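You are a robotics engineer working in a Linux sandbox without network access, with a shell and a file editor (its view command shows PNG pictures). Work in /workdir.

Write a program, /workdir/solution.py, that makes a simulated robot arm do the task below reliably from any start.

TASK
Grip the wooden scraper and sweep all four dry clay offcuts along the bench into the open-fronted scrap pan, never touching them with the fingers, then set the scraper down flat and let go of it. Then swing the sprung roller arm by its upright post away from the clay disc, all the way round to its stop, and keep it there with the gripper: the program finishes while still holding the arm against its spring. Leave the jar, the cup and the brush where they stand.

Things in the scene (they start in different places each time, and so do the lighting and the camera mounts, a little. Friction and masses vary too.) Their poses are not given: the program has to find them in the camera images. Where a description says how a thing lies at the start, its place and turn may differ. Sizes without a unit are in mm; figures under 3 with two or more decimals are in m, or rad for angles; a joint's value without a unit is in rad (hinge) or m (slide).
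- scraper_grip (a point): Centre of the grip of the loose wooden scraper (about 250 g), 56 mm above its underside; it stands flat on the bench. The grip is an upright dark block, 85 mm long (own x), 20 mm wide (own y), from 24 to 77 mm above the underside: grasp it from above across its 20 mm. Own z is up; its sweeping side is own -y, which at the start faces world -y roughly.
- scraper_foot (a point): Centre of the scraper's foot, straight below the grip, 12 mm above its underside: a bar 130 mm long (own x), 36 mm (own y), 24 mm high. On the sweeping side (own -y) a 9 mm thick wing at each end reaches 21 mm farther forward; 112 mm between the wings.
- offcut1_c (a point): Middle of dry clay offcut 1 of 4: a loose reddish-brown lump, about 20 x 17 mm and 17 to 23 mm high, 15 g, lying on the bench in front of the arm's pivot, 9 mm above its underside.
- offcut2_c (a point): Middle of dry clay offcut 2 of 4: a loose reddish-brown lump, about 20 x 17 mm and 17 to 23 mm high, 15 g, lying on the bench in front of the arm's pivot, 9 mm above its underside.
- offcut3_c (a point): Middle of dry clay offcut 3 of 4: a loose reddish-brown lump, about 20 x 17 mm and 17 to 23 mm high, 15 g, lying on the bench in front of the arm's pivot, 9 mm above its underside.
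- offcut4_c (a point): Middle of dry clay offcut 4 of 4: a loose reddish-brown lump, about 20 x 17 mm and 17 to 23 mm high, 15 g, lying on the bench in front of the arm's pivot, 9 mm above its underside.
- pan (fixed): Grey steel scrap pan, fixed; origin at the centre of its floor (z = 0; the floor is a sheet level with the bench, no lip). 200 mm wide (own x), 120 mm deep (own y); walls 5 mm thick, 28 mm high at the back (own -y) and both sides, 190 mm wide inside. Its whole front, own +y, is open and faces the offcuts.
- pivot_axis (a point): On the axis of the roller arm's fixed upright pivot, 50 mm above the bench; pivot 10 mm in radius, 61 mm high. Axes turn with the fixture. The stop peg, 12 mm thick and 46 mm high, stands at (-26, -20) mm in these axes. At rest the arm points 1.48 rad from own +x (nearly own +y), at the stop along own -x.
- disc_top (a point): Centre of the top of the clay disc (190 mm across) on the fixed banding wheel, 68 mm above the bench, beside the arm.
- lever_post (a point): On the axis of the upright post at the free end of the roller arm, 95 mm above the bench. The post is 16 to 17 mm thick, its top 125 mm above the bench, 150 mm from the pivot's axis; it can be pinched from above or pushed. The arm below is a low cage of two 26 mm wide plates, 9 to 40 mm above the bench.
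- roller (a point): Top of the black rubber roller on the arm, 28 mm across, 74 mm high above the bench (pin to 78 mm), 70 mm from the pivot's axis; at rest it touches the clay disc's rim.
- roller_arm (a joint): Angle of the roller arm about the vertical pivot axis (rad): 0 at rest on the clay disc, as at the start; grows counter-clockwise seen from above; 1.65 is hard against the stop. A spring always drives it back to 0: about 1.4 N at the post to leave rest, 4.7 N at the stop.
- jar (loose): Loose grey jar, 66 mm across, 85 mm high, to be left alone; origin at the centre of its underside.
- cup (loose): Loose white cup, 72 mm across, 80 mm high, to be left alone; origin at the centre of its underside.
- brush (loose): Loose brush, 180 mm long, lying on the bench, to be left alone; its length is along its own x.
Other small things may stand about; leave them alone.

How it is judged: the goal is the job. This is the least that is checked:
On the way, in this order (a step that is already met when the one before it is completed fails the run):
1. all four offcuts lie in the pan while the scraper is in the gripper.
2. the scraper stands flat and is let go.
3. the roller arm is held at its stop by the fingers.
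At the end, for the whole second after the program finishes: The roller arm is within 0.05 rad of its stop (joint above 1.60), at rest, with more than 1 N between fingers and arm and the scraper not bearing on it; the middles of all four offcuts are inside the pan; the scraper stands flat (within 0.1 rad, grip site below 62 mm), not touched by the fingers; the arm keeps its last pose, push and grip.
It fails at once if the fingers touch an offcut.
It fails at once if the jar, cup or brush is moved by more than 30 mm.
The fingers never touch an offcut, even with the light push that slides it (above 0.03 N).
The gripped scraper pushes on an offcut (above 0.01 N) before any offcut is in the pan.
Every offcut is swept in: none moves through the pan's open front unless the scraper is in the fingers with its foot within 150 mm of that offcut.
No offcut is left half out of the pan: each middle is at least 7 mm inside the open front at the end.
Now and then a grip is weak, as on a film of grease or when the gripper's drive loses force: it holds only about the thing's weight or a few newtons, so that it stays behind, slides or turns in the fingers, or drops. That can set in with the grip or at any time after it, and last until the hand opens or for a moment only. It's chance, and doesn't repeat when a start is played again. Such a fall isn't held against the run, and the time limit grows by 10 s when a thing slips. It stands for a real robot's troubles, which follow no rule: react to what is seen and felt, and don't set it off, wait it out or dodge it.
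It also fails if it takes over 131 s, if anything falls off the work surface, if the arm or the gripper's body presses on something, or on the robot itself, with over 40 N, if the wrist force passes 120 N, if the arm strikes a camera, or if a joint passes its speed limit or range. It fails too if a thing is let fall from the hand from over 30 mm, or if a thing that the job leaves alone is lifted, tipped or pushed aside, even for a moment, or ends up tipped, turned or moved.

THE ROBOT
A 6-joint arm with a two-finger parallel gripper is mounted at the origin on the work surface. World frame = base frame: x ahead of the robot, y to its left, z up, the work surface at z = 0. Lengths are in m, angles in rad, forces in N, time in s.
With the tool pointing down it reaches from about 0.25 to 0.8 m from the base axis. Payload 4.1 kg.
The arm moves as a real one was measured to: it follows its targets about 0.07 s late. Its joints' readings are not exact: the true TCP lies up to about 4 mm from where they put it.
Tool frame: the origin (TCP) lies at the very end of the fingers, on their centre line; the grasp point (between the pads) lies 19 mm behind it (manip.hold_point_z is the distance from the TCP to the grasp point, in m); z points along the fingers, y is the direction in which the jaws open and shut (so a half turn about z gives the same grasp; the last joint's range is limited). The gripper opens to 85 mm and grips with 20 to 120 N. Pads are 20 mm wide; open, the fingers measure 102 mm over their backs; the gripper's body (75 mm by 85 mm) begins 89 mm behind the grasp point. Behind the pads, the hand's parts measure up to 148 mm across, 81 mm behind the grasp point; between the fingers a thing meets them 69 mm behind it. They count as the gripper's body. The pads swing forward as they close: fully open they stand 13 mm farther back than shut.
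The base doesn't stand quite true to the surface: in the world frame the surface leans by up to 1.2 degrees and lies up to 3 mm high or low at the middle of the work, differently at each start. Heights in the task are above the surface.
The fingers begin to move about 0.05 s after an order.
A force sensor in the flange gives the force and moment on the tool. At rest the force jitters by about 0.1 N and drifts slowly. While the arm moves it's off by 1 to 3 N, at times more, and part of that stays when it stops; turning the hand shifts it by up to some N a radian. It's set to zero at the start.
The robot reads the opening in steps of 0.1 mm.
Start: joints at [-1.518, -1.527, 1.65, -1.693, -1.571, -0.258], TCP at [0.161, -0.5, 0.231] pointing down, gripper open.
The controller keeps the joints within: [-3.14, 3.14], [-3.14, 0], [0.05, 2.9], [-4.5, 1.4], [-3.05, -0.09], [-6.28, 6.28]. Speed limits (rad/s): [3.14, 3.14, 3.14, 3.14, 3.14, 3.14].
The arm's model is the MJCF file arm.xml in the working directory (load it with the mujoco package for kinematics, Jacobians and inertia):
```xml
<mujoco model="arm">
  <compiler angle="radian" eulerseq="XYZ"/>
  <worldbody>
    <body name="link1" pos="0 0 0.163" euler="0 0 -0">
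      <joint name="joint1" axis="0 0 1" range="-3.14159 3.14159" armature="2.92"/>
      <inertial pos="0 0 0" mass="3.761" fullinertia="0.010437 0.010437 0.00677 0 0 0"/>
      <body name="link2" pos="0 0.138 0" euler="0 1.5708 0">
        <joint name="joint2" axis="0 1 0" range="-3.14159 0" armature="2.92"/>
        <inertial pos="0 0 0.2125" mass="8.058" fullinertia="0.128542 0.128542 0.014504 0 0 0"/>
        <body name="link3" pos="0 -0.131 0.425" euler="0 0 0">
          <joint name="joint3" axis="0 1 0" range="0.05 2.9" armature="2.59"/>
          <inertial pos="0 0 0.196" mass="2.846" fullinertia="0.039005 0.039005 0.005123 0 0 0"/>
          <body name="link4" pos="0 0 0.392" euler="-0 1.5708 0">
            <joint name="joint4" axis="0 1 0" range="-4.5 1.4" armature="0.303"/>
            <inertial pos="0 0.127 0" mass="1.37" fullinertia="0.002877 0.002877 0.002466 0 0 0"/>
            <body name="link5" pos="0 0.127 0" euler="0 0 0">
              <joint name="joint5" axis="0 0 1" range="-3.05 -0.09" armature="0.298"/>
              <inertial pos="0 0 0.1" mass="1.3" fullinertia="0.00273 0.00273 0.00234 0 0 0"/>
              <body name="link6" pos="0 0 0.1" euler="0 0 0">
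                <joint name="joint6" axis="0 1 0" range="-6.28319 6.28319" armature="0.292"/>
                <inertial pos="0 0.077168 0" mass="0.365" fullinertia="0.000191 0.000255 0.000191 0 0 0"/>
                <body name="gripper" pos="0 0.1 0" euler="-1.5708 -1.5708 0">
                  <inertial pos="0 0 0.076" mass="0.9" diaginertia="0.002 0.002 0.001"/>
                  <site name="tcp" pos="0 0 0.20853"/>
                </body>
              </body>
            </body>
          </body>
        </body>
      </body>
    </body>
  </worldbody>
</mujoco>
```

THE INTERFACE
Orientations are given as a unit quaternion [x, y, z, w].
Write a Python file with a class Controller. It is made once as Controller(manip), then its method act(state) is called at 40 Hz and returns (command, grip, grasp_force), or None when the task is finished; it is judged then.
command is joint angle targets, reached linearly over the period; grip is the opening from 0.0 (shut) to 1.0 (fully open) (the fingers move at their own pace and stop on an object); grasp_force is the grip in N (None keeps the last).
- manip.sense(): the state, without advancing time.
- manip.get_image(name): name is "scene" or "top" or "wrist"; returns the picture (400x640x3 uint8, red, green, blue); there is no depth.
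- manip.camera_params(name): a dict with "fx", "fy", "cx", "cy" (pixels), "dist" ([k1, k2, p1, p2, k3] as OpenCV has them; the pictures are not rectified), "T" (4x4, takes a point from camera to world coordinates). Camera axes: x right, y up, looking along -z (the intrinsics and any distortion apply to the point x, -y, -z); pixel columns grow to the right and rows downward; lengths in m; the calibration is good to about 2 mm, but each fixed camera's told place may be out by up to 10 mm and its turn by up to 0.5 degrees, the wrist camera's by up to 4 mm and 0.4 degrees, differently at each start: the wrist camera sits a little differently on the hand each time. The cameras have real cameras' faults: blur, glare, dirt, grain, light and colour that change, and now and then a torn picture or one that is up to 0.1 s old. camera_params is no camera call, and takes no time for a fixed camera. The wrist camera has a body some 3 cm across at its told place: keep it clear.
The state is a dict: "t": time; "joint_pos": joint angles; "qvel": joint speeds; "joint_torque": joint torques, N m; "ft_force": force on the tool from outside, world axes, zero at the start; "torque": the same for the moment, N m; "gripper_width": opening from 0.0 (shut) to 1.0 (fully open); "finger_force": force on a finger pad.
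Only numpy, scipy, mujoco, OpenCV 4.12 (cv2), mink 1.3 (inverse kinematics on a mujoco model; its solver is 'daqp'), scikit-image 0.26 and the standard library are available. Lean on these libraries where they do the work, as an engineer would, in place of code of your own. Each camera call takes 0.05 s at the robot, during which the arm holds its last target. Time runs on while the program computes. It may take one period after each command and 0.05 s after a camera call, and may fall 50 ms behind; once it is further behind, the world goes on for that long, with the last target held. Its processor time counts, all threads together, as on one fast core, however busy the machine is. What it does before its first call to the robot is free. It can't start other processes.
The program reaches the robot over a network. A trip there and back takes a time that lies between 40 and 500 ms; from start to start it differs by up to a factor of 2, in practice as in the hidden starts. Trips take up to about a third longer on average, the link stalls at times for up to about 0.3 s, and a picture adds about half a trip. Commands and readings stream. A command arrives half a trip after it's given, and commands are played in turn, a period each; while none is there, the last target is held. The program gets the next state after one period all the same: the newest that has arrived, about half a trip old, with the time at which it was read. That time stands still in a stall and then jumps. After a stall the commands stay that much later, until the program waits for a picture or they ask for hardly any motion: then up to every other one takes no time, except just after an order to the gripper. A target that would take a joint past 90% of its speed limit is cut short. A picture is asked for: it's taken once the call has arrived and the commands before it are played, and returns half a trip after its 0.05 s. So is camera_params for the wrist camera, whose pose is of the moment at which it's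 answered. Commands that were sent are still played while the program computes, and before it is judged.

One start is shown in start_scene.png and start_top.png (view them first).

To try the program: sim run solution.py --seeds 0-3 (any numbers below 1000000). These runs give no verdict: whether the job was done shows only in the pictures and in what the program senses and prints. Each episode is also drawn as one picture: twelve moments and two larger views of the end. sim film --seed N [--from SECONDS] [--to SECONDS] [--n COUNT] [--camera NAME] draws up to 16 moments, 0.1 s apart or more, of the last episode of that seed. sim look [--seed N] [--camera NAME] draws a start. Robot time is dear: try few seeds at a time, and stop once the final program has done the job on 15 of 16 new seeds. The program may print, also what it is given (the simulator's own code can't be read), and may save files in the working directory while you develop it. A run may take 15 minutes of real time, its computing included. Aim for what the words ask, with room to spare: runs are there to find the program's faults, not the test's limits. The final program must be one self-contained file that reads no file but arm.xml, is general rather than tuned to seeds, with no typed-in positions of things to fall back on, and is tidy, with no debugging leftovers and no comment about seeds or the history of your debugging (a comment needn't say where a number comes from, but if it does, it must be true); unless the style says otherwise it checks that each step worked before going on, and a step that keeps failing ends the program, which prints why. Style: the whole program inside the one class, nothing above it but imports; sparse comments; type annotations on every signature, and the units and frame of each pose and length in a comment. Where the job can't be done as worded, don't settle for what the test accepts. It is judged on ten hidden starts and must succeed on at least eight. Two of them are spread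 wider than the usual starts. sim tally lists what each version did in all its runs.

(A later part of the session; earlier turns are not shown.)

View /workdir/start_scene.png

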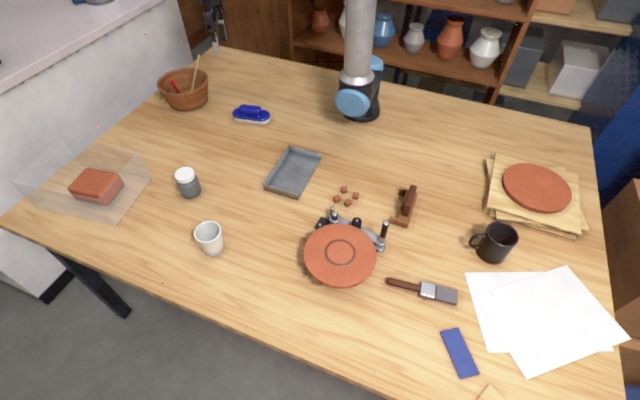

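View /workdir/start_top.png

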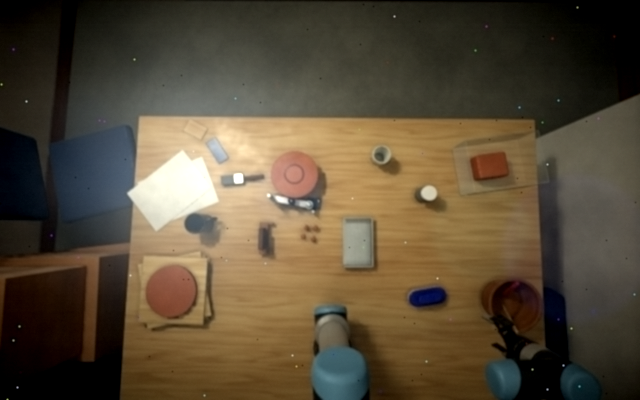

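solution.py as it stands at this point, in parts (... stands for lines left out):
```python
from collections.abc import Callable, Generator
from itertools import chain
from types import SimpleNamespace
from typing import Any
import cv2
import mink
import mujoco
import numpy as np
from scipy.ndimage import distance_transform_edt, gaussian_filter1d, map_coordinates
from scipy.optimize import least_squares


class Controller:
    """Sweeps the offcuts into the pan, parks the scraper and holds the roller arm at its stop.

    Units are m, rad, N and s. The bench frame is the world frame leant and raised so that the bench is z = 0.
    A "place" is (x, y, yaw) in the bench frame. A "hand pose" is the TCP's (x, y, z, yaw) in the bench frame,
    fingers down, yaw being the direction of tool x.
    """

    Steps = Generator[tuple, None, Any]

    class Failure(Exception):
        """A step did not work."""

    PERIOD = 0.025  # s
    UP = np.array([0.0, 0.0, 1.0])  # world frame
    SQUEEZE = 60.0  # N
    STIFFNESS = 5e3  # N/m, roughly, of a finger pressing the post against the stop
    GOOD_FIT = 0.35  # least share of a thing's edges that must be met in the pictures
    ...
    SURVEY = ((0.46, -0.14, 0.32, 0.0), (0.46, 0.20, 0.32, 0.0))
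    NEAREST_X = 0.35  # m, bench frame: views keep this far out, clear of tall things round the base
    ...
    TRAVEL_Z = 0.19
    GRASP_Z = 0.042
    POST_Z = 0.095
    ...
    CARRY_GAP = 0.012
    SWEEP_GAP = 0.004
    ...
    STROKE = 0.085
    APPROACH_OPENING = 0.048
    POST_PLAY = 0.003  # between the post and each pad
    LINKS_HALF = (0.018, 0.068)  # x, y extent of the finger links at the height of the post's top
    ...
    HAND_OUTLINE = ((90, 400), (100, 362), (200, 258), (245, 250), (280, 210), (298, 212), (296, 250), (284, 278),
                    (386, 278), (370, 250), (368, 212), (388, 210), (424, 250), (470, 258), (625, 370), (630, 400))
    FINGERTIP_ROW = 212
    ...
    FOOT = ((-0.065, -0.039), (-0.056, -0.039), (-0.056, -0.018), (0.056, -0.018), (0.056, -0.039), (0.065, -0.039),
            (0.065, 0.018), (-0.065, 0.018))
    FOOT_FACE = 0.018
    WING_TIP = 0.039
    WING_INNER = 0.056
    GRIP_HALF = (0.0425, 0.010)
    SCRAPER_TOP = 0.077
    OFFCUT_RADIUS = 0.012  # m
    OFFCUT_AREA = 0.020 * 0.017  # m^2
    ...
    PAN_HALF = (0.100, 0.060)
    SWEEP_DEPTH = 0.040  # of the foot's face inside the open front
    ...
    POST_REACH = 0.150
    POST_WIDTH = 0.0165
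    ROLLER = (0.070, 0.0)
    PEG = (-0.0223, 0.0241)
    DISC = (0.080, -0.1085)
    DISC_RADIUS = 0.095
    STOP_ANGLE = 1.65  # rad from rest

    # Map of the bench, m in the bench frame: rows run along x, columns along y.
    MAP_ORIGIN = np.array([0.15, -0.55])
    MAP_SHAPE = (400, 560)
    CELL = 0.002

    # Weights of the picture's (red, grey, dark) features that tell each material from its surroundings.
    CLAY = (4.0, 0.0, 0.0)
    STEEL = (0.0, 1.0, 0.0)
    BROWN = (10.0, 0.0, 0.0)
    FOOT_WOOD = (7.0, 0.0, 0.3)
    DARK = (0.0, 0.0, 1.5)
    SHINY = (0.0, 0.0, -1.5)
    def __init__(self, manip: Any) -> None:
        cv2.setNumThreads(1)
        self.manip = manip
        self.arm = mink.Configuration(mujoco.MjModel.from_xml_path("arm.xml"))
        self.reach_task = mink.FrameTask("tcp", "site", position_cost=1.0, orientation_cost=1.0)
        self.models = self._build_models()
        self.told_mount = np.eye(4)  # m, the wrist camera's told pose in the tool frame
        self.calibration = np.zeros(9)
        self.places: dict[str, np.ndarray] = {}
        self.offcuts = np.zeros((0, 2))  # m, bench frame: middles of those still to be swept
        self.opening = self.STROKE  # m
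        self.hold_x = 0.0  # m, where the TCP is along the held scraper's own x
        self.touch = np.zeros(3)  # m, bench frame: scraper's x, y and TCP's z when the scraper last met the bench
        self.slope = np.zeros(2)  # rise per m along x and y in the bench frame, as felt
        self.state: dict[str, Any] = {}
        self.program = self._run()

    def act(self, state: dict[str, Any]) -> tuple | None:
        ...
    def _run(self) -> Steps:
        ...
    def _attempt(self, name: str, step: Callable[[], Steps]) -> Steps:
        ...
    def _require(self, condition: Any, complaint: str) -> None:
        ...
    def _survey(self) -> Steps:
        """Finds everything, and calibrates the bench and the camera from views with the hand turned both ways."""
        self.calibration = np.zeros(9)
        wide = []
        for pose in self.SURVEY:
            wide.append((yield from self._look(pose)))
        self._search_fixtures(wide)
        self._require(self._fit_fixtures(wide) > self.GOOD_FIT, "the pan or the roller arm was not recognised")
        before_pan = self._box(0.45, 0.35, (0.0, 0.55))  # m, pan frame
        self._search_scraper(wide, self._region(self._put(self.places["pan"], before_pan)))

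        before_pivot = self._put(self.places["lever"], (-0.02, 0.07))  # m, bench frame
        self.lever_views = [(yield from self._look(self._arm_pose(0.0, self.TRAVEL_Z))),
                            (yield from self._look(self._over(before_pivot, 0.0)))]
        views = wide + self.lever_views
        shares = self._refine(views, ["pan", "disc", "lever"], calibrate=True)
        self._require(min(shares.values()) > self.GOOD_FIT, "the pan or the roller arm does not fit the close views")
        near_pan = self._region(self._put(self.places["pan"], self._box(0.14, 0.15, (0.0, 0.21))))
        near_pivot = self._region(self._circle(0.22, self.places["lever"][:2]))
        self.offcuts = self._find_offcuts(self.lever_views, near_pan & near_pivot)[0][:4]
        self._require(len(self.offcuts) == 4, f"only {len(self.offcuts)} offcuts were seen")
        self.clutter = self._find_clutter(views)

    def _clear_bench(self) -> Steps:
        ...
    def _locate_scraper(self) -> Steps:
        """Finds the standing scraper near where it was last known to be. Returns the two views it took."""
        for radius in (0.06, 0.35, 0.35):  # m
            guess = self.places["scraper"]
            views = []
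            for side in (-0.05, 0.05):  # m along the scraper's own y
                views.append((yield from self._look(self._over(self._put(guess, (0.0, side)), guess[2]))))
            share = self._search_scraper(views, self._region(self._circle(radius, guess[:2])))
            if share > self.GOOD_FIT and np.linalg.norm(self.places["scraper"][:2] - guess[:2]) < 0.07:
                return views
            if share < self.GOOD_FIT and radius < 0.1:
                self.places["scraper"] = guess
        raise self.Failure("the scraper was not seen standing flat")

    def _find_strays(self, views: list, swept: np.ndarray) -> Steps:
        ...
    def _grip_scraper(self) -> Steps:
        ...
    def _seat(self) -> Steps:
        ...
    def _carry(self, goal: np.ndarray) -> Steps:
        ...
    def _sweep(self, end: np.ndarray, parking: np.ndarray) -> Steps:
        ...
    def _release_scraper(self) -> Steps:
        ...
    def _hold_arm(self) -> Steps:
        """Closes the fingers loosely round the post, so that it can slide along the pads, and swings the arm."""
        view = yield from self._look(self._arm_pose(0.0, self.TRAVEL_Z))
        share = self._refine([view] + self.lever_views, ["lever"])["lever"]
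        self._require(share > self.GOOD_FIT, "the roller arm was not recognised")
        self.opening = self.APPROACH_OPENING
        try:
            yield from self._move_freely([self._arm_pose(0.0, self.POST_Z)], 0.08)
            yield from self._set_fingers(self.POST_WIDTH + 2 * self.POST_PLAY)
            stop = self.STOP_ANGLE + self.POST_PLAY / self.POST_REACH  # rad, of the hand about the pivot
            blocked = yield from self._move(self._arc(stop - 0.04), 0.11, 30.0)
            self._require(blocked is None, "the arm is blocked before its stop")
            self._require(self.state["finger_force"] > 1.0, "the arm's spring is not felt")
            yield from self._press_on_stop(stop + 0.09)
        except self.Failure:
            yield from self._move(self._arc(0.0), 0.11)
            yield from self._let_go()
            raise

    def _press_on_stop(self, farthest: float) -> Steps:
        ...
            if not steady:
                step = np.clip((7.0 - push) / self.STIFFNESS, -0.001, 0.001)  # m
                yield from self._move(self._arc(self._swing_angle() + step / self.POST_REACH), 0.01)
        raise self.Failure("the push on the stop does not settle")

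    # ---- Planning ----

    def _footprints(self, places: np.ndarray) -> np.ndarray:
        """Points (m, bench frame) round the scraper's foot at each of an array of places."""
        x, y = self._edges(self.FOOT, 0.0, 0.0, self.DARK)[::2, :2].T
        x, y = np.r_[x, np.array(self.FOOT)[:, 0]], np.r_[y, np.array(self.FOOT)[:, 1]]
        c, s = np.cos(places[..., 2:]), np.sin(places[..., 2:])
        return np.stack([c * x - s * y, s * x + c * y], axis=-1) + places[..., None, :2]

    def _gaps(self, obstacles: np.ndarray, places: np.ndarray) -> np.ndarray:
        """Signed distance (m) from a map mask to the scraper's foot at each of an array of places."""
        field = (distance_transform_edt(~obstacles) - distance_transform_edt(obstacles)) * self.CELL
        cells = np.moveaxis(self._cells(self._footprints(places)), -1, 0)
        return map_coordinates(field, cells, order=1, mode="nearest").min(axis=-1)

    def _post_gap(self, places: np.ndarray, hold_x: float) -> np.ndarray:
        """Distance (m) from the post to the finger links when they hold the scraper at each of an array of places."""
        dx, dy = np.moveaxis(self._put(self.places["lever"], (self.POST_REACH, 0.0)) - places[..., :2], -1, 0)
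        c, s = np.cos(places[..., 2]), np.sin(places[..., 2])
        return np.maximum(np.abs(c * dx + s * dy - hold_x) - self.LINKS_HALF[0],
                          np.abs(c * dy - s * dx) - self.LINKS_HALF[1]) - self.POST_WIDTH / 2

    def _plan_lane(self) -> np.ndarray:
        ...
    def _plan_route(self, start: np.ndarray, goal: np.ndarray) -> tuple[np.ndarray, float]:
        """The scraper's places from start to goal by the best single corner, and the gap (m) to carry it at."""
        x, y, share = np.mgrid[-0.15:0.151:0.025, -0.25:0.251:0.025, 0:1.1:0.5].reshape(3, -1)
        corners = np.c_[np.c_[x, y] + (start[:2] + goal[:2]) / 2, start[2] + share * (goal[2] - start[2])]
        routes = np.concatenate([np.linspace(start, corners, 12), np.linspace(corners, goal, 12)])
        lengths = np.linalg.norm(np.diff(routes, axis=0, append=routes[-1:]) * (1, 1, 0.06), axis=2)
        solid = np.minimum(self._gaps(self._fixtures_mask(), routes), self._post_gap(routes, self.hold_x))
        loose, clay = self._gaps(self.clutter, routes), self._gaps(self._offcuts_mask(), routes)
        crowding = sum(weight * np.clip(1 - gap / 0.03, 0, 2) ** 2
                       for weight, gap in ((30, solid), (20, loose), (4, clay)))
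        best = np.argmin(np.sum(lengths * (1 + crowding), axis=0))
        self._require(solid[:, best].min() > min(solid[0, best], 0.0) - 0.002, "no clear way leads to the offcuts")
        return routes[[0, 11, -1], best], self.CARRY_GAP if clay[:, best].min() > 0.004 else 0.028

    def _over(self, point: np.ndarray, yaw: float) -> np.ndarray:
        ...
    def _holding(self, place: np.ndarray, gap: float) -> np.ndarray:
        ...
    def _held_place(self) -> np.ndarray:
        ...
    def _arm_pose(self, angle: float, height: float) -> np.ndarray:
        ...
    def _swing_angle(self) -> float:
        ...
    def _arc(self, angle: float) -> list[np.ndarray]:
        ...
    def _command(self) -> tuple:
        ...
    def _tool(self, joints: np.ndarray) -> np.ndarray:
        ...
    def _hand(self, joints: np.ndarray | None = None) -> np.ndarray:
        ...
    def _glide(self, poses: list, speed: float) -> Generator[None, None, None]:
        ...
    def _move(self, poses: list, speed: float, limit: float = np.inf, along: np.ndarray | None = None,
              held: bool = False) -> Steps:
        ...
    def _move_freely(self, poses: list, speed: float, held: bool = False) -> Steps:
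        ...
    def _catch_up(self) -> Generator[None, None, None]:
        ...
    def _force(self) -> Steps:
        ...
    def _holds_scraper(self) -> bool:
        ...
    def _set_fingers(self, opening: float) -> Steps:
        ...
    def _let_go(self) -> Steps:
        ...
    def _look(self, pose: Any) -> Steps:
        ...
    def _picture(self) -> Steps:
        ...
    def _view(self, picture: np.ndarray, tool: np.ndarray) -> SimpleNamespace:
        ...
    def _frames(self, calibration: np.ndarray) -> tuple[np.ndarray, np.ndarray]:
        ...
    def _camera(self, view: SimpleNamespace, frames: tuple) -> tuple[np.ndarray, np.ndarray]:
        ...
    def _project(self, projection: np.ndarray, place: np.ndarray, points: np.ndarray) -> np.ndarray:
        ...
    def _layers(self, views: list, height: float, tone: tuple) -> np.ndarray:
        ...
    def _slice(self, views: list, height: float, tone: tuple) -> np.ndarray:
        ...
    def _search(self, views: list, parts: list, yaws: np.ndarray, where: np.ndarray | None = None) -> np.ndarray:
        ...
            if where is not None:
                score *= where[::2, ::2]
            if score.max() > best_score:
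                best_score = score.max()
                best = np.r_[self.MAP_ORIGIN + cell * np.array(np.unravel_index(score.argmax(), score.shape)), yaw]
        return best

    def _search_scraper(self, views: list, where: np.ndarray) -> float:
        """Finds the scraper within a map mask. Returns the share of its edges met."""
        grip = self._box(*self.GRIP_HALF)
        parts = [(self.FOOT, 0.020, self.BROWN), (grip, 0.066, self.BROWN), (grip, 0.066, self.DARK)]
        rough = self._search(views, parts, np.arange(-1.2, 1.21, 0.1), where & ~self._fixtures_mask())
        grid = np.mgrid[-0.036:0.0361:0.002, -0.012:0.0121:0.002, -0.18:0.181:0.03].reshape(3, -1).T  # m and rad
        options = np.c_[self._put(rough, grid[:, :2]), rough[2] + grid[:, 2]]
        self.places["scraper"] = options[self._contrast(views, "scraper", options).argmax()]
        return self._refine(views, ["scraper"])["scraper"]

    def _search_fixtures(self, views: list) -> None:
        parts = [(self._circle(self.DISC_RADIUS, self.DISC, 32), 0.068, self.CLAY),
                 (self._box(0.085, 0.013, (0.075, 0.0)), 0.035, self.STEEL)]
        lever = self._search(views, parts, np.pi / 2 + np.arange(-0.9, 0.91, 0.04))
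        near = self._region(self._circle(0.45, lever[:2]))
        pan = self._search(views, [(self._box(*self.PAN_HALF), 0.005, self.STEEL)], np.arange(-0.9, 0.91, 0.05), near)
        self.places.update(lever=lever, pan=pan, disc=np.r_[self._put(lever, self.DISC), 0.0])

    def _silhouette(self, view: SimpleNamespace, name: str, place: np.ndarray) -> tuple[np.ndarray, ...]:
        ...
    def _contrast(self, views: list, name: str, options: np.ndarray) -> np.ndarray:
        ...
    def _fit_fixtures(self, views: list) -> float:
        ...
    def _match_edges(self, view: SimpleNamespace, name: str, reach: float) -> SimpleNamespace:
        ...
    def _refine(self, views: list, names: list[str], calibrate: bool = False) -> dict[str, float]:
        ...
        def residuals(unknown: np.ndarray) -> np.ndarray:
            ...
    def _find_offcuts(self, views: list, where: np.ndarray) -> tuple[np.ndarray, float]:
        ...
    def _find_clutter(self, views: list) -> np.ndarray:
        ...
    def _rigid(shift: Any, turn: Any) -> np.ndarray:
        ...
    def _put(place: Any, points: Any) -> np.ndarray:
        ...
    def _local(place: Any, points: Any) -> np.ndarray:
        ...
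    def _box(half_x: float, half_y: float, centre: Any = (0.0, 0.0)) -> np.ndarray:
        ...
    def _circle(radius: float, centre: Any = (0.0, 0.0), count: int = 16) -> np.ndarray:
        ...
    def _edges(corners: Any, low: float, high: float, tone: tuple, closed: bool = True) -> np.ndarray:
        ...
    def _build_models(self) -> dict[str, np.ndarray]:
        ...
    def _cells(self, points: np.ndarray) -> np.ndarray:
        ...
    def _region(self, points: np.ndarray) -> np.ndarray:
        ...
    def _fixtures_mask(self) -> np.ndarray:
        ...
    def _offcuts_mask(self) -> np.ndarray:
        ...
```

```bash
cd /workdir; python - <<'E'
s=open('solution.py').read()
def rep(a,b):
    global s
    assert s.count(a)==1,(a,s.count(a)); s=s.replace(a,b)
rep("MAP_SHAPE = (400, 560)","MAP_SHAPE = (400, 600)")
rep("self._box(0.45, 0.35, (0.0, 0.55))","self._box(0.6, 0.4, (0.0, 0.6))")
a=s.index("        rough = self._search(views, parts"); b=s.index("    def _search_fixtures")
s=s[:a]+'''        in_reach = self._region(self._circle(0.78, count=48)) & ~self._region(self._circle(0.25))
        where = where & in_reach & ~self._fixtures_mask()
        grid = np.mgrid[-0.036:0.0361:0.002, -0.012:0.0121:0.002, -0.18:0.181:0.03].reshape(3, -1).T  # m and rad
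        known = self.places.get("scraper")
        for _ in range(3):
            rough = self._search(views, parts, np.arange(-1.2, 1.21, 0.1), where)
            options = np.c_[self._put(rough, grid[:, :2]), rough[2] + grid[:, 2]]
            self.places["scraper"] = options[self._contrast(views, "scraper", options).argmax()]
            if self._refine(views, ["scraper"])["scraper"] > self.GOOD_FIT:
                return True
            where &= ~self._region(self._circle(0.05, rough[:2]))
        self.places["scraper"] = known
        return False

'''+s[b:]
rep('''where: np.ndarray) -> float:
        """Finds the scraper within a map mask. Returns the share of its edges met."""''','''where: np.ndarray) -> bool:
        """Whether the scraper stands within a map mask; if so, its place is updated."""''')
rep('''        self._search_scraper(wide, self._region(self._put(self.places["pan"], before_pan)))
''','''        found = self._search_scraper(wide, self._region(self._put(self.places["pan"], before_pan)))
        self._require(found, "the scraper was not recognised")
''')
rep('''            share = self._search_scraper(views, self._region(self._circle(radius, guess[:2])))
            if share > self.GOOD_FIT and np.linalg.norm(self.places["scraper"][:2] - guess[:2]) < 0.07:
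                return views
            if share < self.GOOD_FIT and radius < 0.1:
                self.places["scraper"] = guess
''','''            found = self._search_scraper(views, self._region(self._circle(radius, guess[:2])))
            if found and np.linalg.norm(self.places["scraper"][:2] - guess[:2]) < 0.07:
                return views
''')
rep('''            yield from self._move(self._arc(0.0), 0.11)
''','''            if self._swing_angle() > 0.02 and self.state["finger_force"] > 1.0:
                yield from self._move(self._arc(0.0), 0.11, 30.0)
''')
a=s.index("    def _footprints"); b=s.index("    def _post_gap")
s=s[:a]+'''    def _gaps(self, obstacles: np.ndarray, places: np.ndarray, outline: Any = FOOT) -> np.ndarray:
        """Signed distance (m) from a map mask to an outline (m, own frame) at each of an array of places."""
        x, y = np.vstack([outline, self._edges(outline, 0.0, 0.0, self.DARK)[::2, :2]]).T
        c, s = np.cos(places[..., 2:]), np.sin(places[..., 2:])
        points = np.stack([c * x - s * y, s * x + c * y], axis=-1) + places[..., None, :2]
        field = (distance_transform_edt(~obstacles) - distance_transform_edt(obstacles)) * self.CELL
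        return map_coordinates(field, np.moveaxis(self._cells(points), -1, 0), order=1, mode="nearest").min(axis=-1)

'''+s[b:]
rep('''        loose, clay = self._gaps(self.clutter, routes), self._gaps(self._offcuts_mask(), routes)
''','''        links = self._box(*self.LINKS_HALF, (self.hold_x, 0.0))
        loose = np.minimum(self._gaps(self.clutter, routes), self._gaps(self.clutter, routes, links))
        clay = self._gaps(self._offcuts_mask(), routes)
''')
rep('''        self.told_mount = np.eye(4)''','''        self.joints = np.zeros(6)  # rad, as last commanded
        self.intrinsics, self.distortion = np.eye(3), np.zeros(5)
        self.told_mount = np.eye(4)''')
rep('''        self.offcuts = np.zeros((0, 2))''','''        self.lever_views: list[SimpleNamespace] = []
        self.clutter = np.zeros(self.MAP_SHAPE, bool)
        self.offcuts = np.zeros((0, 2))''')
rep('''        self.hold_x = 0.0  #''','''        self.grasp = SimpleNamespace()
        self.hold_x = 0.0  #''')
rep('''    fingers down, yaw being the direction of tool x.
''','''    fingers down, yaw being the direction of tool x. Gaps and heights are along the bench frame's z; speeds in m/s.
''')
open('solution.py','w').write(s)
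E
cat solution.py; awk 'length>120' solution.py; python -m pyflakes solution.py 2>&1 | head; python off4.py 28 104 106
```

```text
from collections.abc import Callable, Generator
from itertools import chain
from types import SimpleNamespace
from typing import Any

import cv2
import mink
import mujoco
import numpy as np
from scipy.ndimage import distance_transform_edt, gaussian_filter1d, map_coordinates
from scipy.optimize import least_squares


class Controller:
    """Sweeps the offcuts into the pan, parks the scraper and holds the roller arm at its stop.

    Units are m, rad, N and s. The bench frame is the world frame leant and raised so that the bench is z = 0.
    A "place" is (x, y, yaw) in the bench frame. A "hand pose" is the TCP's (x, y, z, yaw) in the bench frame,
    fingers down, yaw being the direction of tool x. Gaps and heights are along the bench frame's z; speeds in m/s.
    """

    Steps = Generator[tuple, None, Any]

    class Failure(Exception):
        """A step did not work."""

    PERIOD = 0.025  # s
    UP = np.array([0.0, 0.0, 1.0])  # world frame
    SQUEEZE = 60.0  # N
    STIFFNESS = 5e3  # N/m, roughly, of a finger pressing the post against the stop
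    GOOD_FIT = 0.35  # least share of a thing's edges that must be met in the pictures

    # Hand poses from which the whole work area is in view.
    SURVEY = ((0.46, -0.14, 0.32, 0.0), (0.46, 0.20, 0.32, 0.0))
    NEAREST_X = 0.35  # m, bench frame: views keep this far out, clear of tall things round the base
    # TCP heights above the bench, m.
    TRAVEL_Z = 0.19
    GRASP_Z = 0.042
    POST_Z = 0.095
    # Gaps under the held scraper, m.
    CARRY_GAP = 0.012
    SWEEP_GAP = 0.004

    # Hand, m in the tool frame.
    STROKE = 0.085
    APPROACH_OPENING = 0.048
    POST_PLAY = 0.003  # between the post and each pad
    LINKS_HALF = (0.018, 0.068)  # x, y extent of the finger links at the height of the post's top
    # Wrist picture, px: the part that the hand hides.
    HAND_OUTLINE = ((90, 400), (100, 362), (200, 258), (245, 250), (280, 210), (298, 212), (296, 250), (284, 278),
                    (386, 278), (370, 250), (368, 212), (388, 210), (424, 250), (470, 258), (625, 370), (630, 400))
    FINGERTIP_ROW = 212

    # Scraper, m in its own frame (origin under the grip's centre).
    FOOT = ((-0.065, -0.039), (-0.056, -0.039), (-0.056, -0.018), (0.056, -0.018), (0.056, -0.039), (0.065, -0.039),
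            (0.065, 0.018), (-0.065, 0.018))
    FOOT_FACE = 0.018
    WING_TIP = 0.039
    WING_INNER = 0.056
    GRIP_HALF = (0.0425, 0.010)
    SCRAPER_TOP = 0.077

    OFFCUT_RADIUS = 0.012  # m
    OFFCUT_AREA = 0.020 * 0.017  # m^2

    # Pan, m in its own frame.
    PAN_HALF = (0.100, 0.060)
    SWEEP_DEPTH = 0.040  # of the foot's face inside the open front

    # Roller arm, m in the lever frame: origin on the pivot, x along the arm at rest.
    POST_REACH = 0.150
    POST_WIDTH = 0.0165
    ROLLER = (0.070, 0.0)
    PEG = (-0.0223, 0.0241)
    DISC = (0.080, -0.1085)
    DISC_RADIUS = 0.095
    STOP_ANGLE = 1.65  # rad from rest

    # Map of the bench, m in the bench frame: rows run along x, columns along y.
    MAP_ORIGIN = np.array([0.15, -0.55])
    MAP_SHAPE = (400, 600)
    CELL = 0.002

    # Weights of the picture's (red, grey, dark) features that tell each material from its surroundings.
    CLAY = (4.0, 0.0, 0.0)
    STEEL = (0.0, 1.0, 0.0)
    BROWN = (10.0, 0.0, 0.0)
    FOOT_WOOD = (7.0, 0.0, 0.3)
    DARK = (0.0, 0.0, 1.5)
    SHINY = (0.0, 0.0, -1.5)

    def __init__(self, manip: Any) -> None:
        cv2.setNumThreads(1)
        self.manip = manip
        self.arm = mink.Configuration(mujoco.MjModel.from_xml_path("arm.xml"))
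        self.reach_task = mink.FrameTask("tcp", "site", position_cost=1.0, orientation_cost=1.0)
        self.models = self._build_models()
        self.joints = np.zeros(6)  # rad, as last commanded
        self.intrinsics, self.distortion = np.eye(3), np.zeros(5)
        self.told_mount = np.eye(4)  # m, the wrist camera's told pose in the tool frame
        self.calibration = np.zeros(9)
        self.places: dict[str, np.ndarray] = {}
        self.lever_views: list[SimpleNamespace] = []
        self.clutter = np.zeros(self.MAP_SHAPE, bool)
        self.offcuts = np.zeros((0, 2))  # m, bench frame: middles of those still to be swept
        self.opening = self.STROKE  # m
        self.grasp = SimpleNamespace()
        self.hold_x = 0.0  # m, where the TCP is along the held scraper's own x
        self.touch = np.zeros(3)  # m, bench frame: scraper's x, y and TCP's z when the scraper last met the bench
        self.slope = np.zeros(2)  # rise per m along x and y in the bench frame, as felt
        self.state: dict[str, Any] = {}
        self.program = self._run()

    def act(self, state: dict[str, Any]) -> tuple | None:
        self.state = state
        try:
            return next(self.program, None)
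        except self.Failure as failure:
            print(f"Giving up at {state['t']:.0f} s: {failure}")
            return None

    # ---- The job ----

    def _run(self) -> Steps:
        self.joints = np.array(self.state["joint_pos"])
        camera = self.manip.camera_params("wrist")
        self.intrinsics = np.array([[camera["fx"], 0, camera["cx"]], [0, camera["fy"], camera["cy"]], [0, 0, 1]])
        self.distortion = np.array(camera["dist"])
        self.told_mount = np.linalg.inv(self._tool(self.joints)) @ camera["T"]
        yield from self._attempt("survey", self._survey)
        yield from self._clear_bench()
        yield from self._attempt("swing", self._hold_arm)
        print(f"Done at {self.state['t']:.0f} s: offcuts in the pan, scraper down, roller arm held at its stop.")

    def _attempt(self, name: str, step: Callable[[], Steps]) -> Steps:
        for _ in range(3):
            try:
                return (yield from step())
            except self.Failure as failure:
                print(f"The {name} went wrong at {self.state['t']:.0f} s: {failure}.")
        raise self.Failure(f"the {name} keeps failing")

    def _require(self, condition: Any, complaint: str) -> None:
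        if not condition:
            raise self.Failure(complaint)

    def _survey(self) -> Steps:
        """Finds everything, and calibrates the bench and the camera from views with the hand turned both ways."""
        self.calibration = np.zeros(9)
        wide = []
        for pose in self.SURVEY:
            wide.append((yield from self._look(pose)))
        self._search_fixtures(wide)
        self._require(self._fit_fixtures(wide) > self.GOOD_FIT, "the pan or the roller arm was not recognised")
        before_pan = self._box(0.6, 0.4, (0.0, 0.6))  # m, pan frame
        found = self._search_scraper(wide, self._region(self._put(self.places["pan"], before_pan)))
        self._require(found, "the scraper was not recognised")

        before_pivot = self._put(self.places["lever"], (-0.02, 0.07))  # m, bench frame
        self.lever_views = [(yield from self._look(self._arm_pose(0.0, self.TRAVEL_Z))),
                            (yield from self._look(self._over(before_pivot, 0.0)))]
        views = wide + self.lever_views
        shares = self._refine(views, ["pan", "disc", "lever"], calibrate=True)
        self._require(min(shares.values()) > self.GOOD_FIT, "the pan or the roller arm does not fit the close views")
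        near_pan = self._region(self._put(self.places["pan"], self._box(0.14, 0.15, (0.0, 0.21))))
        near_pivot = self._region(self._circle(0.22, self.places["lever"][:2]))
        self.offcuts = self._find_offcuts(self.lever_views, near_pan & near_pivot)[0][:4]
        self._require(len(self.offcuts) == 4, f"only {len(self.offcuts)} offcuts were seen")
        self.clutter = self._find_clutter(views)

    def _clear_bench(self) -> Steps:
        """Grips, sweeps and lets go until the scraper is seen standing flat and all offcuts are seen in the pan."""
        swept = np.zeros(self.MAP_SHAPE, bool)  # where offcuts may have been pushed to
        for tries_left in range(4, -1, -1):
            views = yield from self._locate_scraper()
            if swept.any():
                self.offcuts = yield from self._find_strays(views, swept)
                if not len(self.offcuts):
                    return
            self._require(tries_left, "the offcuts could not be swept into the pan")
            start, end, parking = self._plan_lane()
            try:
                yield from self._grip_scraper()
                yield from self._carry(start)
                half = np.linalg.norm(end[:2] - start[:2]) / 2 + 0.04  # m
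                swept |= self._region(self._put((start + end) / 2, self._box(0.095, half, (0.0, -0.05))))
                yield from self._sweep(end, parking)
            except self.Failure as failure:
                print(f"The sweep went wrong at {self.state['t']:.0f} s: {failure}.")
            yield from self._release_scraper()

    def _locate_scraper(self) -> Steps:
        """Finds the standing scraper near where it was last known to be. Returns the two views it took."""
        for radius in (0.06, 0.35, 0.35):  # m
            guess = self.places["scraper"]
            views = []
            for side in (-0.05, 0.05):  # m along the scraper's own y
                views.append((yield from self._look(self._over(self._put(guess, (0.0, side)), guess[2]))))
            found = self._search_scraper(views, self._region(self._circle(radius, guess[:2])))
            if found and np.linalg.norm(self.places["scraper"][:2] - guess[:2]) < 0.07:
                return views
        raise self.Failure("the scraper was not seen standing flat")

    def _find_strays(self, views: list, swept: np.ndarray) -> Steps:
        """The middles (x, y in m, bench frame) of the offcuts in a map mask that are not yet well inside the pan."""
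        pan = self.places["pan"]
        where = swept & (distance_transform_edt(~self.clutter) * self.CELL > 0.02)
        for spot in ((0.0, self.PAN_HALF[1]), (0.03, 0.0), None):  # m, pan frame: where to look again from
            peaks, area = self._find_offcuts(views, where)
            if area > 3.1 * self.OFFCUT_AREA:
                x, y = self._local(pan, peaks).T
                return peaks[(np.abs(x) > self.PAN_HALF[0]) | (y > self.PAN_HALF[1] - 0.015)]
            self._require(spot, "not all four offcuts can be seen")
            views = [(yield from self._look(self._over(self._put(pan, spot), pan[2])))]

    def _grip_scraper(self) -> Steps:
        """Grips the scraper, off centre if the post is in the hand's way, and checks that it lifts."""
        place = self.places["scraper"]
        holds = np.array([0.0, -0.01, 0.01, -0.02, 0.02, -0.028, 0.028])  # m along the scraper's own x
        self.hold_x = holds[np.argmax([min(self._post_gap(place, hold), 0.008) for hold in holds])]
        self.touch = np.r_[place[:2], self.GRASP_Z]
        self.opening = self.APPROACH_OPENING
        yield from self._move([self._holding(place, self.TRAVEL_Z - self.GRASP_Z)], 0.3)
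        yield from self._move_freely([self._holding(place, 0.0)], 0.10)
        empty = yield from self._force()
        yield from self._set_fingers(0.0)
        self._require(self._holds_scraper(), "the fingers did not close firmly on the scraper's grip")
        self.grasp = SimpleNamespace(place=place, tool=self._tool(self.joints))
        self.grasp.seat = yield from self._seat()
        yield from self._move([self._holding(place, self.CARRY_GAP)], 0.03)
        self._require(empty[2] - (yield from self._force())[2] > 0.8, "the scraper stayed behind")

    def _seat(self) -> Steps:
        """Where the held scraper's front end is seen (m along its own x), as if the hand were still at the grasp."""
        view = yield from self._picture()
        view.tool = self.grasp.tool
        view.seen[self.FINGERTIP_ROW:] = 0
        slides = np.arange(-0.03, 0.0301, 0.001)  # m
        options = np.array([(*self._put(self.grasp.place, (slide, 0.0)), self.grasp.place[2]) for slide in slides])
        return slides[self._contrast([view], "scraper", options).argmax()]

    def _carry(self, goal: np.ndarray) -> Steps:
        """Carries the scraper low to a place, checks how it sits in the fingers and feels for the bench."""
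        route, gap = self._plan_route(self.places["scraper"], goal)
        poses = [self._holding(place, gap) for place in route] + [self._holding(goal, self.CARRY_GAP)]
        yield from self._move_freely(poses, 0.10, held=True)
        for _ in range(2):
            if abs((yield from self._seat()) - self.grasp.seat) < 0.0055:
                break
        else:
            raise self.Failure("the scraper has shifted in the fingers")

        run = goal[:2] - self.touch[:2]  # m, bench frame
        doubt = 0.003 + 0.018 * np.linalg.norm(run)  # m
        contact = yield from self._move([self._holding(goal, -doubt - 0.001)], 0.004, 6.0, along=self.UP, held=True)
        self._require(contact is not None, "the scraper slides up in the fingers")
        rise = contact[2] - self._holding(goal, 0.0)[2]  # m
        self._require(rise < doubt, "the scraper has slid down in the fingers")
        self.slope = self.slope + rise * run / (run @ run + 0.1 ** 2)
        self.touch = np.r_[goal[:2], contact[2]]

    def _sweep(self, end: np.ndarray, parking: np.ndarray) -> Steps:
        """Pushes the scraper just above the bench to one place, then draws it back to another."""
        try:
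            for _ in range(3):
                yield from self._move([self._holding(self._held_place(), self.SWEEP_GAP)], 0.02)
                if (yield from self._move([self._holding(end, self.SWEEP_GAP)], 0.05, 9.0, held=True)) is None:
                    break
                self.touch = np.r_[self._held_place()[:2], self._hand()[2]]
            else:
                raise self.Failure("the scraper keeps catching")
        except self.Failure:
            here = self._held_place()
            yield from self._move([self._holding(np.r_[self._put(here, (0.0, 0.04)), here[2]], self.SWEEP_GAP)], 0.06)
            raise
        yield from self._move_freely([self._holding(parking, self.SWEEP_GAP + 0.002)], 0.07)

    def _release_scraper(self) -> Steps:
        """Stands the scraper on the bench wherever the hand is, lets go and rises."""
        if self.opening == 0.0:
            here = self.places["scraper"] = self._held_place()
            if self.state["gripper_width"] * self.STROKE > self.GRIP_HALF[1]:
                yield from self._move([self._holding(here, -0.005)], 0.004, 6.0, along=self.UP)
        yield from self._let_go()

    def _hold_arm(self) -> Steps:
        """Closes the fingers loosely round the post, so that it can slide along the pads, and swings the arm."""
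        view = yield from self._look(self._arm_pose(0.0, self.TRAVEL_Z))
        share = self._refine([view] + self.lever_views, ["lever"])["lever"]
        self._require(share > self.GOOD_FIT, "the roller arm was not recognised")
        self.opening = self.APPROACH_OPENING
        try:
            yield from self._move_freely([self._arm_pose(0.0, self.POST_Z)], 0.08)
< truncated lines 294-594 >
...: list, where: np.ndarray) -> bool:
        """Whether the scraper stands within a map mask; if so, its place is updated."""
        grip = self._box(*self.GRIP_HALF)
        parts = [(self.FOOT, 0.020, self.BROWN), (grip, 0.066, self.BROWN), (grip, 0.066, self.DARK)]
        in_reach = self._region(self._circle(0.78, count=48)) & ~self._region(self._circle(0.25))
        where = where & in_reach & ~self._fixtures_mask()
        grid = np.mgrid[-0.036:0.0361:0.002, -0.012:0.0121:0.002, -0.18:0.181:0.03].reshape(3, -1).T  # m and rad
        known = self.places.get("scraper")
        for _ in range(3):
            rough = self._search(views, parts, np.arange(-1.2, 1.21, 0.1), where)
            options = np.c_[self._put(rough, grid[:, :2]), rough[2] + grid[:, 2]]
            self.places["scraper"] = options[self._contrast(views, "scraper", options).argmax()]
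            if self._refine(views, ["scraper"])["scraper"] > self.GOOD_FIT:
                return True
            where &= ~self._region(self._circle(0.05, rough[:2]))
        self.places["scraper"] = known
        return False

    def _search_fixtures(self, views: list) -> None:
        parts = [(self._circle(self.DISC_RADIUS, self.DISC, 32), 0.068, self.CLAY),
                 (self._box(0.085, 0.013, (0.075, 0.0)), 0.035, self.STEEL)]
        lever = self._search(views, parts, np.pi / 2 + np.arange(-0.9, 0.91, 0.04))
        near = self._region(self._circle(0.45, lever[:2]))
        pan = self._search(views, [(self._box(*self.PAN_HALF), 0.005, self.STEEL)], np.arange(-0.9, 0.91, 0.05), near)
        self.places.update(lever=lever, pan=pan, disc=np.r_[self._put(lever, self.DISC), 0.0])

    def _silhouette(self, view: SimpleNamespace, name: str, place: np.ndarray) -> tuple[np.ndarray, ...]:
        """A view's projection, a placed thing's silhouette points (m, own frame) and their normals in the picture."""
        model = self.models[name]
        projection, centre = self._camera(view, self._frames(self.calibration))
        facing = np.sum((self._local(place, centre[:2]) - model[:, :2]) * model[:, 2:4], axis=1) > 0
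        points = np.c_[model[:, :2], np.where(facing, model[:, 4], model[:, 5])]
        ahead = points + 1e-3 * model[:, [3, 2, 2]] * (-1, 1, 0)
        along = self._project(projection, place, ahead) - self._project(projection, place, points)
        return projection, points, along[:, ::-1] * (-1, 1) / np.linalg.norm(along, axis=1, keepdims=True)

    def _contrast(self, views: list, name: str, options: np.ndarray) -> np.ndarray:
        """The contrast across a thing's silhouette if it stood at each of an array of places."""
        tones = np.float32(self.models[name][:, 6:])
        x, y, yaw = np.float32(options).T[:, :, None]
        score = np.zeros(len(options))
        for view in views:
            projection, points, normals = map(np.float32, self._silhouette(view, name, options[len(options) // 2]))
            px, py, pz = points.T
            bench_x, bench_y = x + np.cos(yaw) * px - np.sin(yaw) * py, y + np.sin(yaw) * px + np.cos(yaw) * py
            u, v, w = (row[0] * bench_x + row[1] * bench_y + (row[2] * pz + row[3]) for row in projection)
            probes = np.dstack([u / w, v / w])
            inner, outer = (cv2.remap(view.features, probes + side * normals, None, cv2.INTER_LINEAR)
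                            for side in (-1.2, 1.2))
            seen = cv2.remap(view.seen, probes, None, cv2.INTER_NEAREST)
            score += np.sum(seen * np.clip(np.einsum("sjk,jk->sj", inner - outer, tones), -0.1, 0.5), axis=1)
        return score

    def _fit_fixtures(self, views: list) -> float:
        """Sharpens the calibration and the fixed things' rough places. Returns the least share of edges met."""
        self._refine(views, ["pan", "disc"], calibrate=True)
        yaws = self.places["lever"][2] + np.arange(-0.3, 0.301, 0.01)
        options = np.array([(*self._put((*self.places["disc"][:2], yaw), -np.array(self.DISC)), yaw) for yaw in yaws])
        self.places["lever"] = options[self._contrast(views, "lever", options).argmax()]
        return min(self._refine(views, ["pan", "disc", "lever"], calibrate=True).values())

    def _match_edges(self, view: SimpleNamespace, name: str, reach: float) -> SimpleNamespace:
        """Looks for a thing's silhouette within reach (px) of where its present place puts it."""
        model = self.models[name]
        projection, points, normals = self._silhouette(view, name, self.places[name])
        pixels = self._project(projection, self.places[name], points)
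        offsets = np.arange(-reach - 1, reach + 1.01, 0.2)
        probes = (pixels[:, None] + offsets[:, None] * normals[:, None]).astype(np.float32)
        seen = cv2.remap(view.seen, probes, None, cv2.INTER_NEAREST).all(axis=1)
        profiles = np.einsum("ijk,ik->ij", cv2.remap(view.features, probes, None, cv2.INTER_LINEAR), model[:, 6:])
        drops = -gaussian_filter1d(profiles, 2.5, axis=1, order=1, mode="nearest") / 0.2
        peak = (drops * np.exp(-0.5 * (offsets / (1.5 * reach)) ** 2)).argmax(axis=1)
        strength = drops[np.arange(len(peak)), peak]
        found = seen & (strength > 0.03) & (np.abs(offsets[peak]) <= reach)
        return SimpleNamespace(view=view, name=name, seen=seen.sum(), points=points[found], normals=normals[found],
                               pixels=(pixels + offsets[peak, None] * normals)[found],
                               weights=(np.minimum(strength / 0.10, 1.0) / np.hypot(1, 2 * offsets[peak] / reach))[found])

    def _refine(self, views: list, names: list[str], calibrate: bool = False) -> dict[str, float]:
        """Fits things' places, and the calibration if asked, to their edges. Returns each one's share of edges met."""
        spread = np.array([0.002, 0.008, 0.008] + [0.002] * 3 + [0.003] * 3)  # m and rad, as in a calibration

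        def residuals(unknown: np.ndarray) -> np.ndarray:
            calibration = unknown[-9:] if calibrate else self.calibration
            frames = self._frames(calibration)
            projections = {id(view): self._camera(view, frames)[0] for view in views}
            places = dict(zip(names, unknown[:3 * len(names)].reshape(-1, 3)))
            errors = [m.weights * np.sum(m.normals * (
                self._project(projections[id(m.view)], places[m.name], m.points) - m.pixels), axis=1) for m in matches]
            return np.concatenate(errors + [(unknown - start) * 10, calibration / spread])

        for reach in (6.0, 3.0, 2.0, 1.5) if calibrate else (2.5, 2.0, 1.5):  # px
            matches = [self._match_edges(view, name, reach) for view in views for name in names]
            start = np.concatenate([self.places[name] for name in names] + [self.calibration] * calibrate)
            fit = least_squares(residuals, start, method="lm", ftol=1e-2).x
            self.places.update(zip(names, fit[:3 * len(names)].reshape(-1, 3)))
            if calibrate:
                self.calibration = fit[-9:]
        return {name: sum(m.weights.sum() for m in matches if m.name == name)
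                / max(20, sum(m.seen for m in matches if m.name == name)) for name in names}

    def _find_offcuts(self, views: list, where: np.ndarray) -> tuple[np.ndarray, float]:
        """Clay within a map mask: its peaks (x, y in m, bench frame), strongest first, and its area (m^2)."""
        height = 0.013  # m
        lever = self._box(0.125, 0.14, (0.065, -0.095))  # m, lever frame: round the arm and the disc
        where = where & ~self._region(self._put(self.places["lever"], lever))
        foot = self._put(self.places["scraper"], self._box(0.075, 0.038, (0.0, -0.008)))
        grip = self._put(self.places["scraper"], self._box(0.050, 0.018))
        for view in views:
            eye = self._camera(view, self._frames(self.calibration))[1]
            behind = eye[:2] + (grip - eye[:2]) * (eye[2] - height) / (eye[2] - self.SCRAPER_TOP)
            where &= ~self._region(cv2.convexHull(np.float32(np.vstack([foot, behind])))[:, 0])

        layers = self._layers(views, height, self.CLAY)
        mean = np.nansum(layers, axis=0) / np.maximum(np.isfinite(layers).sum(axis=0), 1)
        redness = cv2.GaussianBlur(np.float32(mean), (0, 0), 1.5)
        clay = cv2.morphologyEx(redness, cv2.MORPH_TOPHAT, np.ones((31, 31), np.uint8)) * where
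        nearby = np.ones((11, 11), np.uint8)
        strength = cv2.dilate(np.minimum(clay, redness), nearby)
        clay *= (strength > max(0.2, 0.25 * strength.max())) & (clay > 0.5 * cv2.dilate(clay, nearby))
        area = np.count_nonzero(clay) * self.CELL ** 2
        peaks = []
        while clay.any():
            peaks.append(self.MAP_ORIGIN + self.CELL * np.array(np.unravel_index(clay.argmax(), clay.shape)))
            clay[self._region(self._circle(0.020, peaks[-1]))] = 0
        return np.reshape(peaks, (-1, 2)), area

    def _find_clutter(self, views: list) -> np.ndarray:
        """Map mask of the things that have no part in the job."""
        clutter = ((self._slice(views, 0.010, self.STEEL) > 0.6) | (self._slice(views, 0.010, self.BROWN) > 0.6)
                   | (self._slice(views, 0.040, (0.0, 0.0, 0.5)) > 0.6))
        clutter &= distance_transform_edt(~(self._fixtures_mask() | self._offcuts_mask())) * self.CELL > 0.025
        for name, outline in (("scraper", self._box(0.080, 0.045, (0.0, -0.008))), ("pan", self._box(0.115, 0.075))):
            clutter &= ~self._region(self._put(self.places[name], outline))
        return cv2.morphologyEx(clutter.astype(np.uint8), cv2.MORPH_OPEN, np.ones((4, 4), np.uint8)).astype(bool)

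    # ---- Geometry ----

    @staticmethod
    def _rigid(shift: Any, turn: Any) -> np.ndarray:
        """4x4 transform from a shift (m) and a rotation vector (rad)."""
        transform = np.eye(4)
        transform[:3, :3] = cv2.Rodrigues(np.array(turn, float))[0]
        transform[:3, 3] = shift
        return transform

    @staticmethod
    def _put(place: Any, points: Any) -> np.ndarray:
        """Points (x, y in m) from the frame of a place to the bench frame."""
        c, s = np.cos(place[2]), np.sin(place[2])
        return np.asarray(points) @ np.array([[c, s], [-s, c]]) + place[:2]

    @staticmethod
    def _local(place: Any, points: Any) -> np.ndarray:
        """Points (x, y in m) from the bench frame to the frame of a place."""
        c, s = np.cos(place[2]), np.sin(place[2])
        return (np.asarray(points) - place[:2]) @ np.array([[c, -s], [s, c]])

    @staticmethod
    def _box(half_x: float, half_y: float, centre: Any = (0.0, 0.0)) -> np.ndarray:
        """Counter-clockwise corners (m) of a rectangle."""
        return np.array([[-1, -1], [1, -1], [1, 1], [-1, 1]]) * (half_x, half_y) + centre

    @staticmethod
    def _circle(radius: float, centre: Any = (0.0, 0.0), count: int = 16) -> np.ndarray:
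        """Counter-clockwise points (m) on a circle."""
        angle = np.linspace(0, 2 * np.pi, count, endpoint=False)
        return radius * np.c_[np.cos(angle), np.sin(angle)] + centre

    @staticmethod
    def _edges(corners: Any, low: float, high: float, tone: tuple, closed: bool = True) -> np.ndarray:
        """Samples round an upright prism: rows of x, y (m, own frame), outward normal, heights (m) and tone."""
        corners = np.asarray(corners)
        rows = []
        for a, b in zip(corners if closed else corners[:-1], np.roll(corners, -1, axis=0)):
            length = np.linalg.norm(b - a)
            count = max(1, round(length / 0.007))
            normal = np.array([b[1] - a[1], a[0] - b[0]]) / length
            rows += [[*(a + (b - a) * (i + 0.5) / count), *normal, low, high, *tone] for i in range(count)]
        return np.array(rows)

    def _build_models(self) -> dict[str, np.ndarray]:
        """Edge samples of each thing; all lengths in m in the thing's own frame."""
        post = (self.POST_REACH, 0.0)
        pan = self._box(*self.PAN_HALF)
        parts = {
            "scraper": [self._edges(self.FOOT, 0.0, 0.024, self.FOOT_WOOD),
                        self._edges(self._box(*self.GRIP_HALF), 0.024, self.SCRAPER_TOP, self.DARK)],
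            "pan": [self._edges(pan[[3, 0, 1, 2]], 0.0, 0.028, self.STEEL, closed=False),
                    self._edges(pan[2:] * (0.8, 1.0), 0.0, 0.0, self.STEEL, closed=False)],
            "disc": [self._edges(self._circle(self.DISC_RADIUS, count=48), 0.060, 0.068, self.CLAY)],
            "lever": [self._edges(((0.145, 0.013), (0.025, 0.013)), 0.009, 0.040, self.STEEL, closed=False),
                      self._edges(self._circle(0.014, self.ROLLER), 0.045, 0.074, self.DARK),
                      self._edges(self._circle(0.004, self.ROLLER, 8), 0.078, 0.078, self.SHINY),
                      self._edges(self._circle(0.007, post), 0.125, 0.125, self.SHINY),
                      self._edges(self._circle(0.008), 0.061, 0.061, self.SHINY),
                      self._edges(self._circle(0.005, self.PEG, 8), 0.046, 0.046, self.SHINY)],
        }
        return {name: np.vstack(edges) for name, edges in parts.items()}

    def _cells(self, points: np.ndarray) -> np.ndarray:
        """Map (row, column) of points (x, y in m, bench frame)."""
        return (points - self.MAP_ORIGIN) / self.CELL

    def _region(self, points: np.ndarray) -> np.ndarray:
        """Map mask of a polygon (m, bench frame)."""
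        polygon = np.round(self._cells(points)[:, ::-1]).astype(np.int32)
        return cv2.fillPoly(np.zeros(self.MAP_SHAPE, np.uint8), [polygon], 1).astype(bool)

    def _fixtures_mask(self) -> np.ndarray:
        """Map mask of the pan's walls, the disc and the roller arm at rest."""
        pan = [self._box(0.0025, 0.060, (x, 0.0)) for x in (-0.0975, 0.0975)] + [self._box(0.1, 0.0025, (0.0, -0.0575))]
        lever = [self._circle(self.DISC_RADIUS, self.DISC, 32), self._box(0.0815, 0.014, (0.0815, 0.0)),
                 self._box(0.040, 0.028, (0.0, -0.006)), self._circle(0.007, self.PEG)]
        return np.any([self._region(self._put(self.places[name], outline))
                       for name, outlines in (("pan", pan), ("lever", lever)) for outline in outlines], axis=0)

    def _offcuts_mask(self) -> np.ndarray:
        return np.any([self._region(self._circle(self.OFFCUT_RADIUS, middle)) for middle in self.offcuts], axis=0)
                               weights=(np.minimum(strength / 0.10, 1.0) / np.hypot(1, 2 * offsets[peak] / reach))[found])
28 14.6667 1 [0.539  0.3837 0.0152] [0.538  0.3838 0.0212]
28 46.3917 1 [ 0.4545 -0.0817 -0.3606] [ 0.4405 -0.0763 -0.3488]
28 78.7167 1 [ 0.405  -0.0783  0.3803] [ 0.4052 -0.0781  0.371 ]
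104 15.4167 1 [0.3878 0.3218 0.2587] [0.3878 0.3218 0.2587]
104 49.05 1 [ 0.4851  0.0043 -0.2438] [ 0.4851  0.0043 -0.2438]
106 15.675 1 [0.3632 0.3708 0.5122] [0.3632 0.3708 0.5122]
106 47.1083 1 [ 0.5059 -0.0291  0.1029] [ 0.5059 -0.0291  0.1029]
106 76.325 1 [ 0.5128 -0.1385  0.1444] [ 0.5128 -0.1385  0.1444]
```

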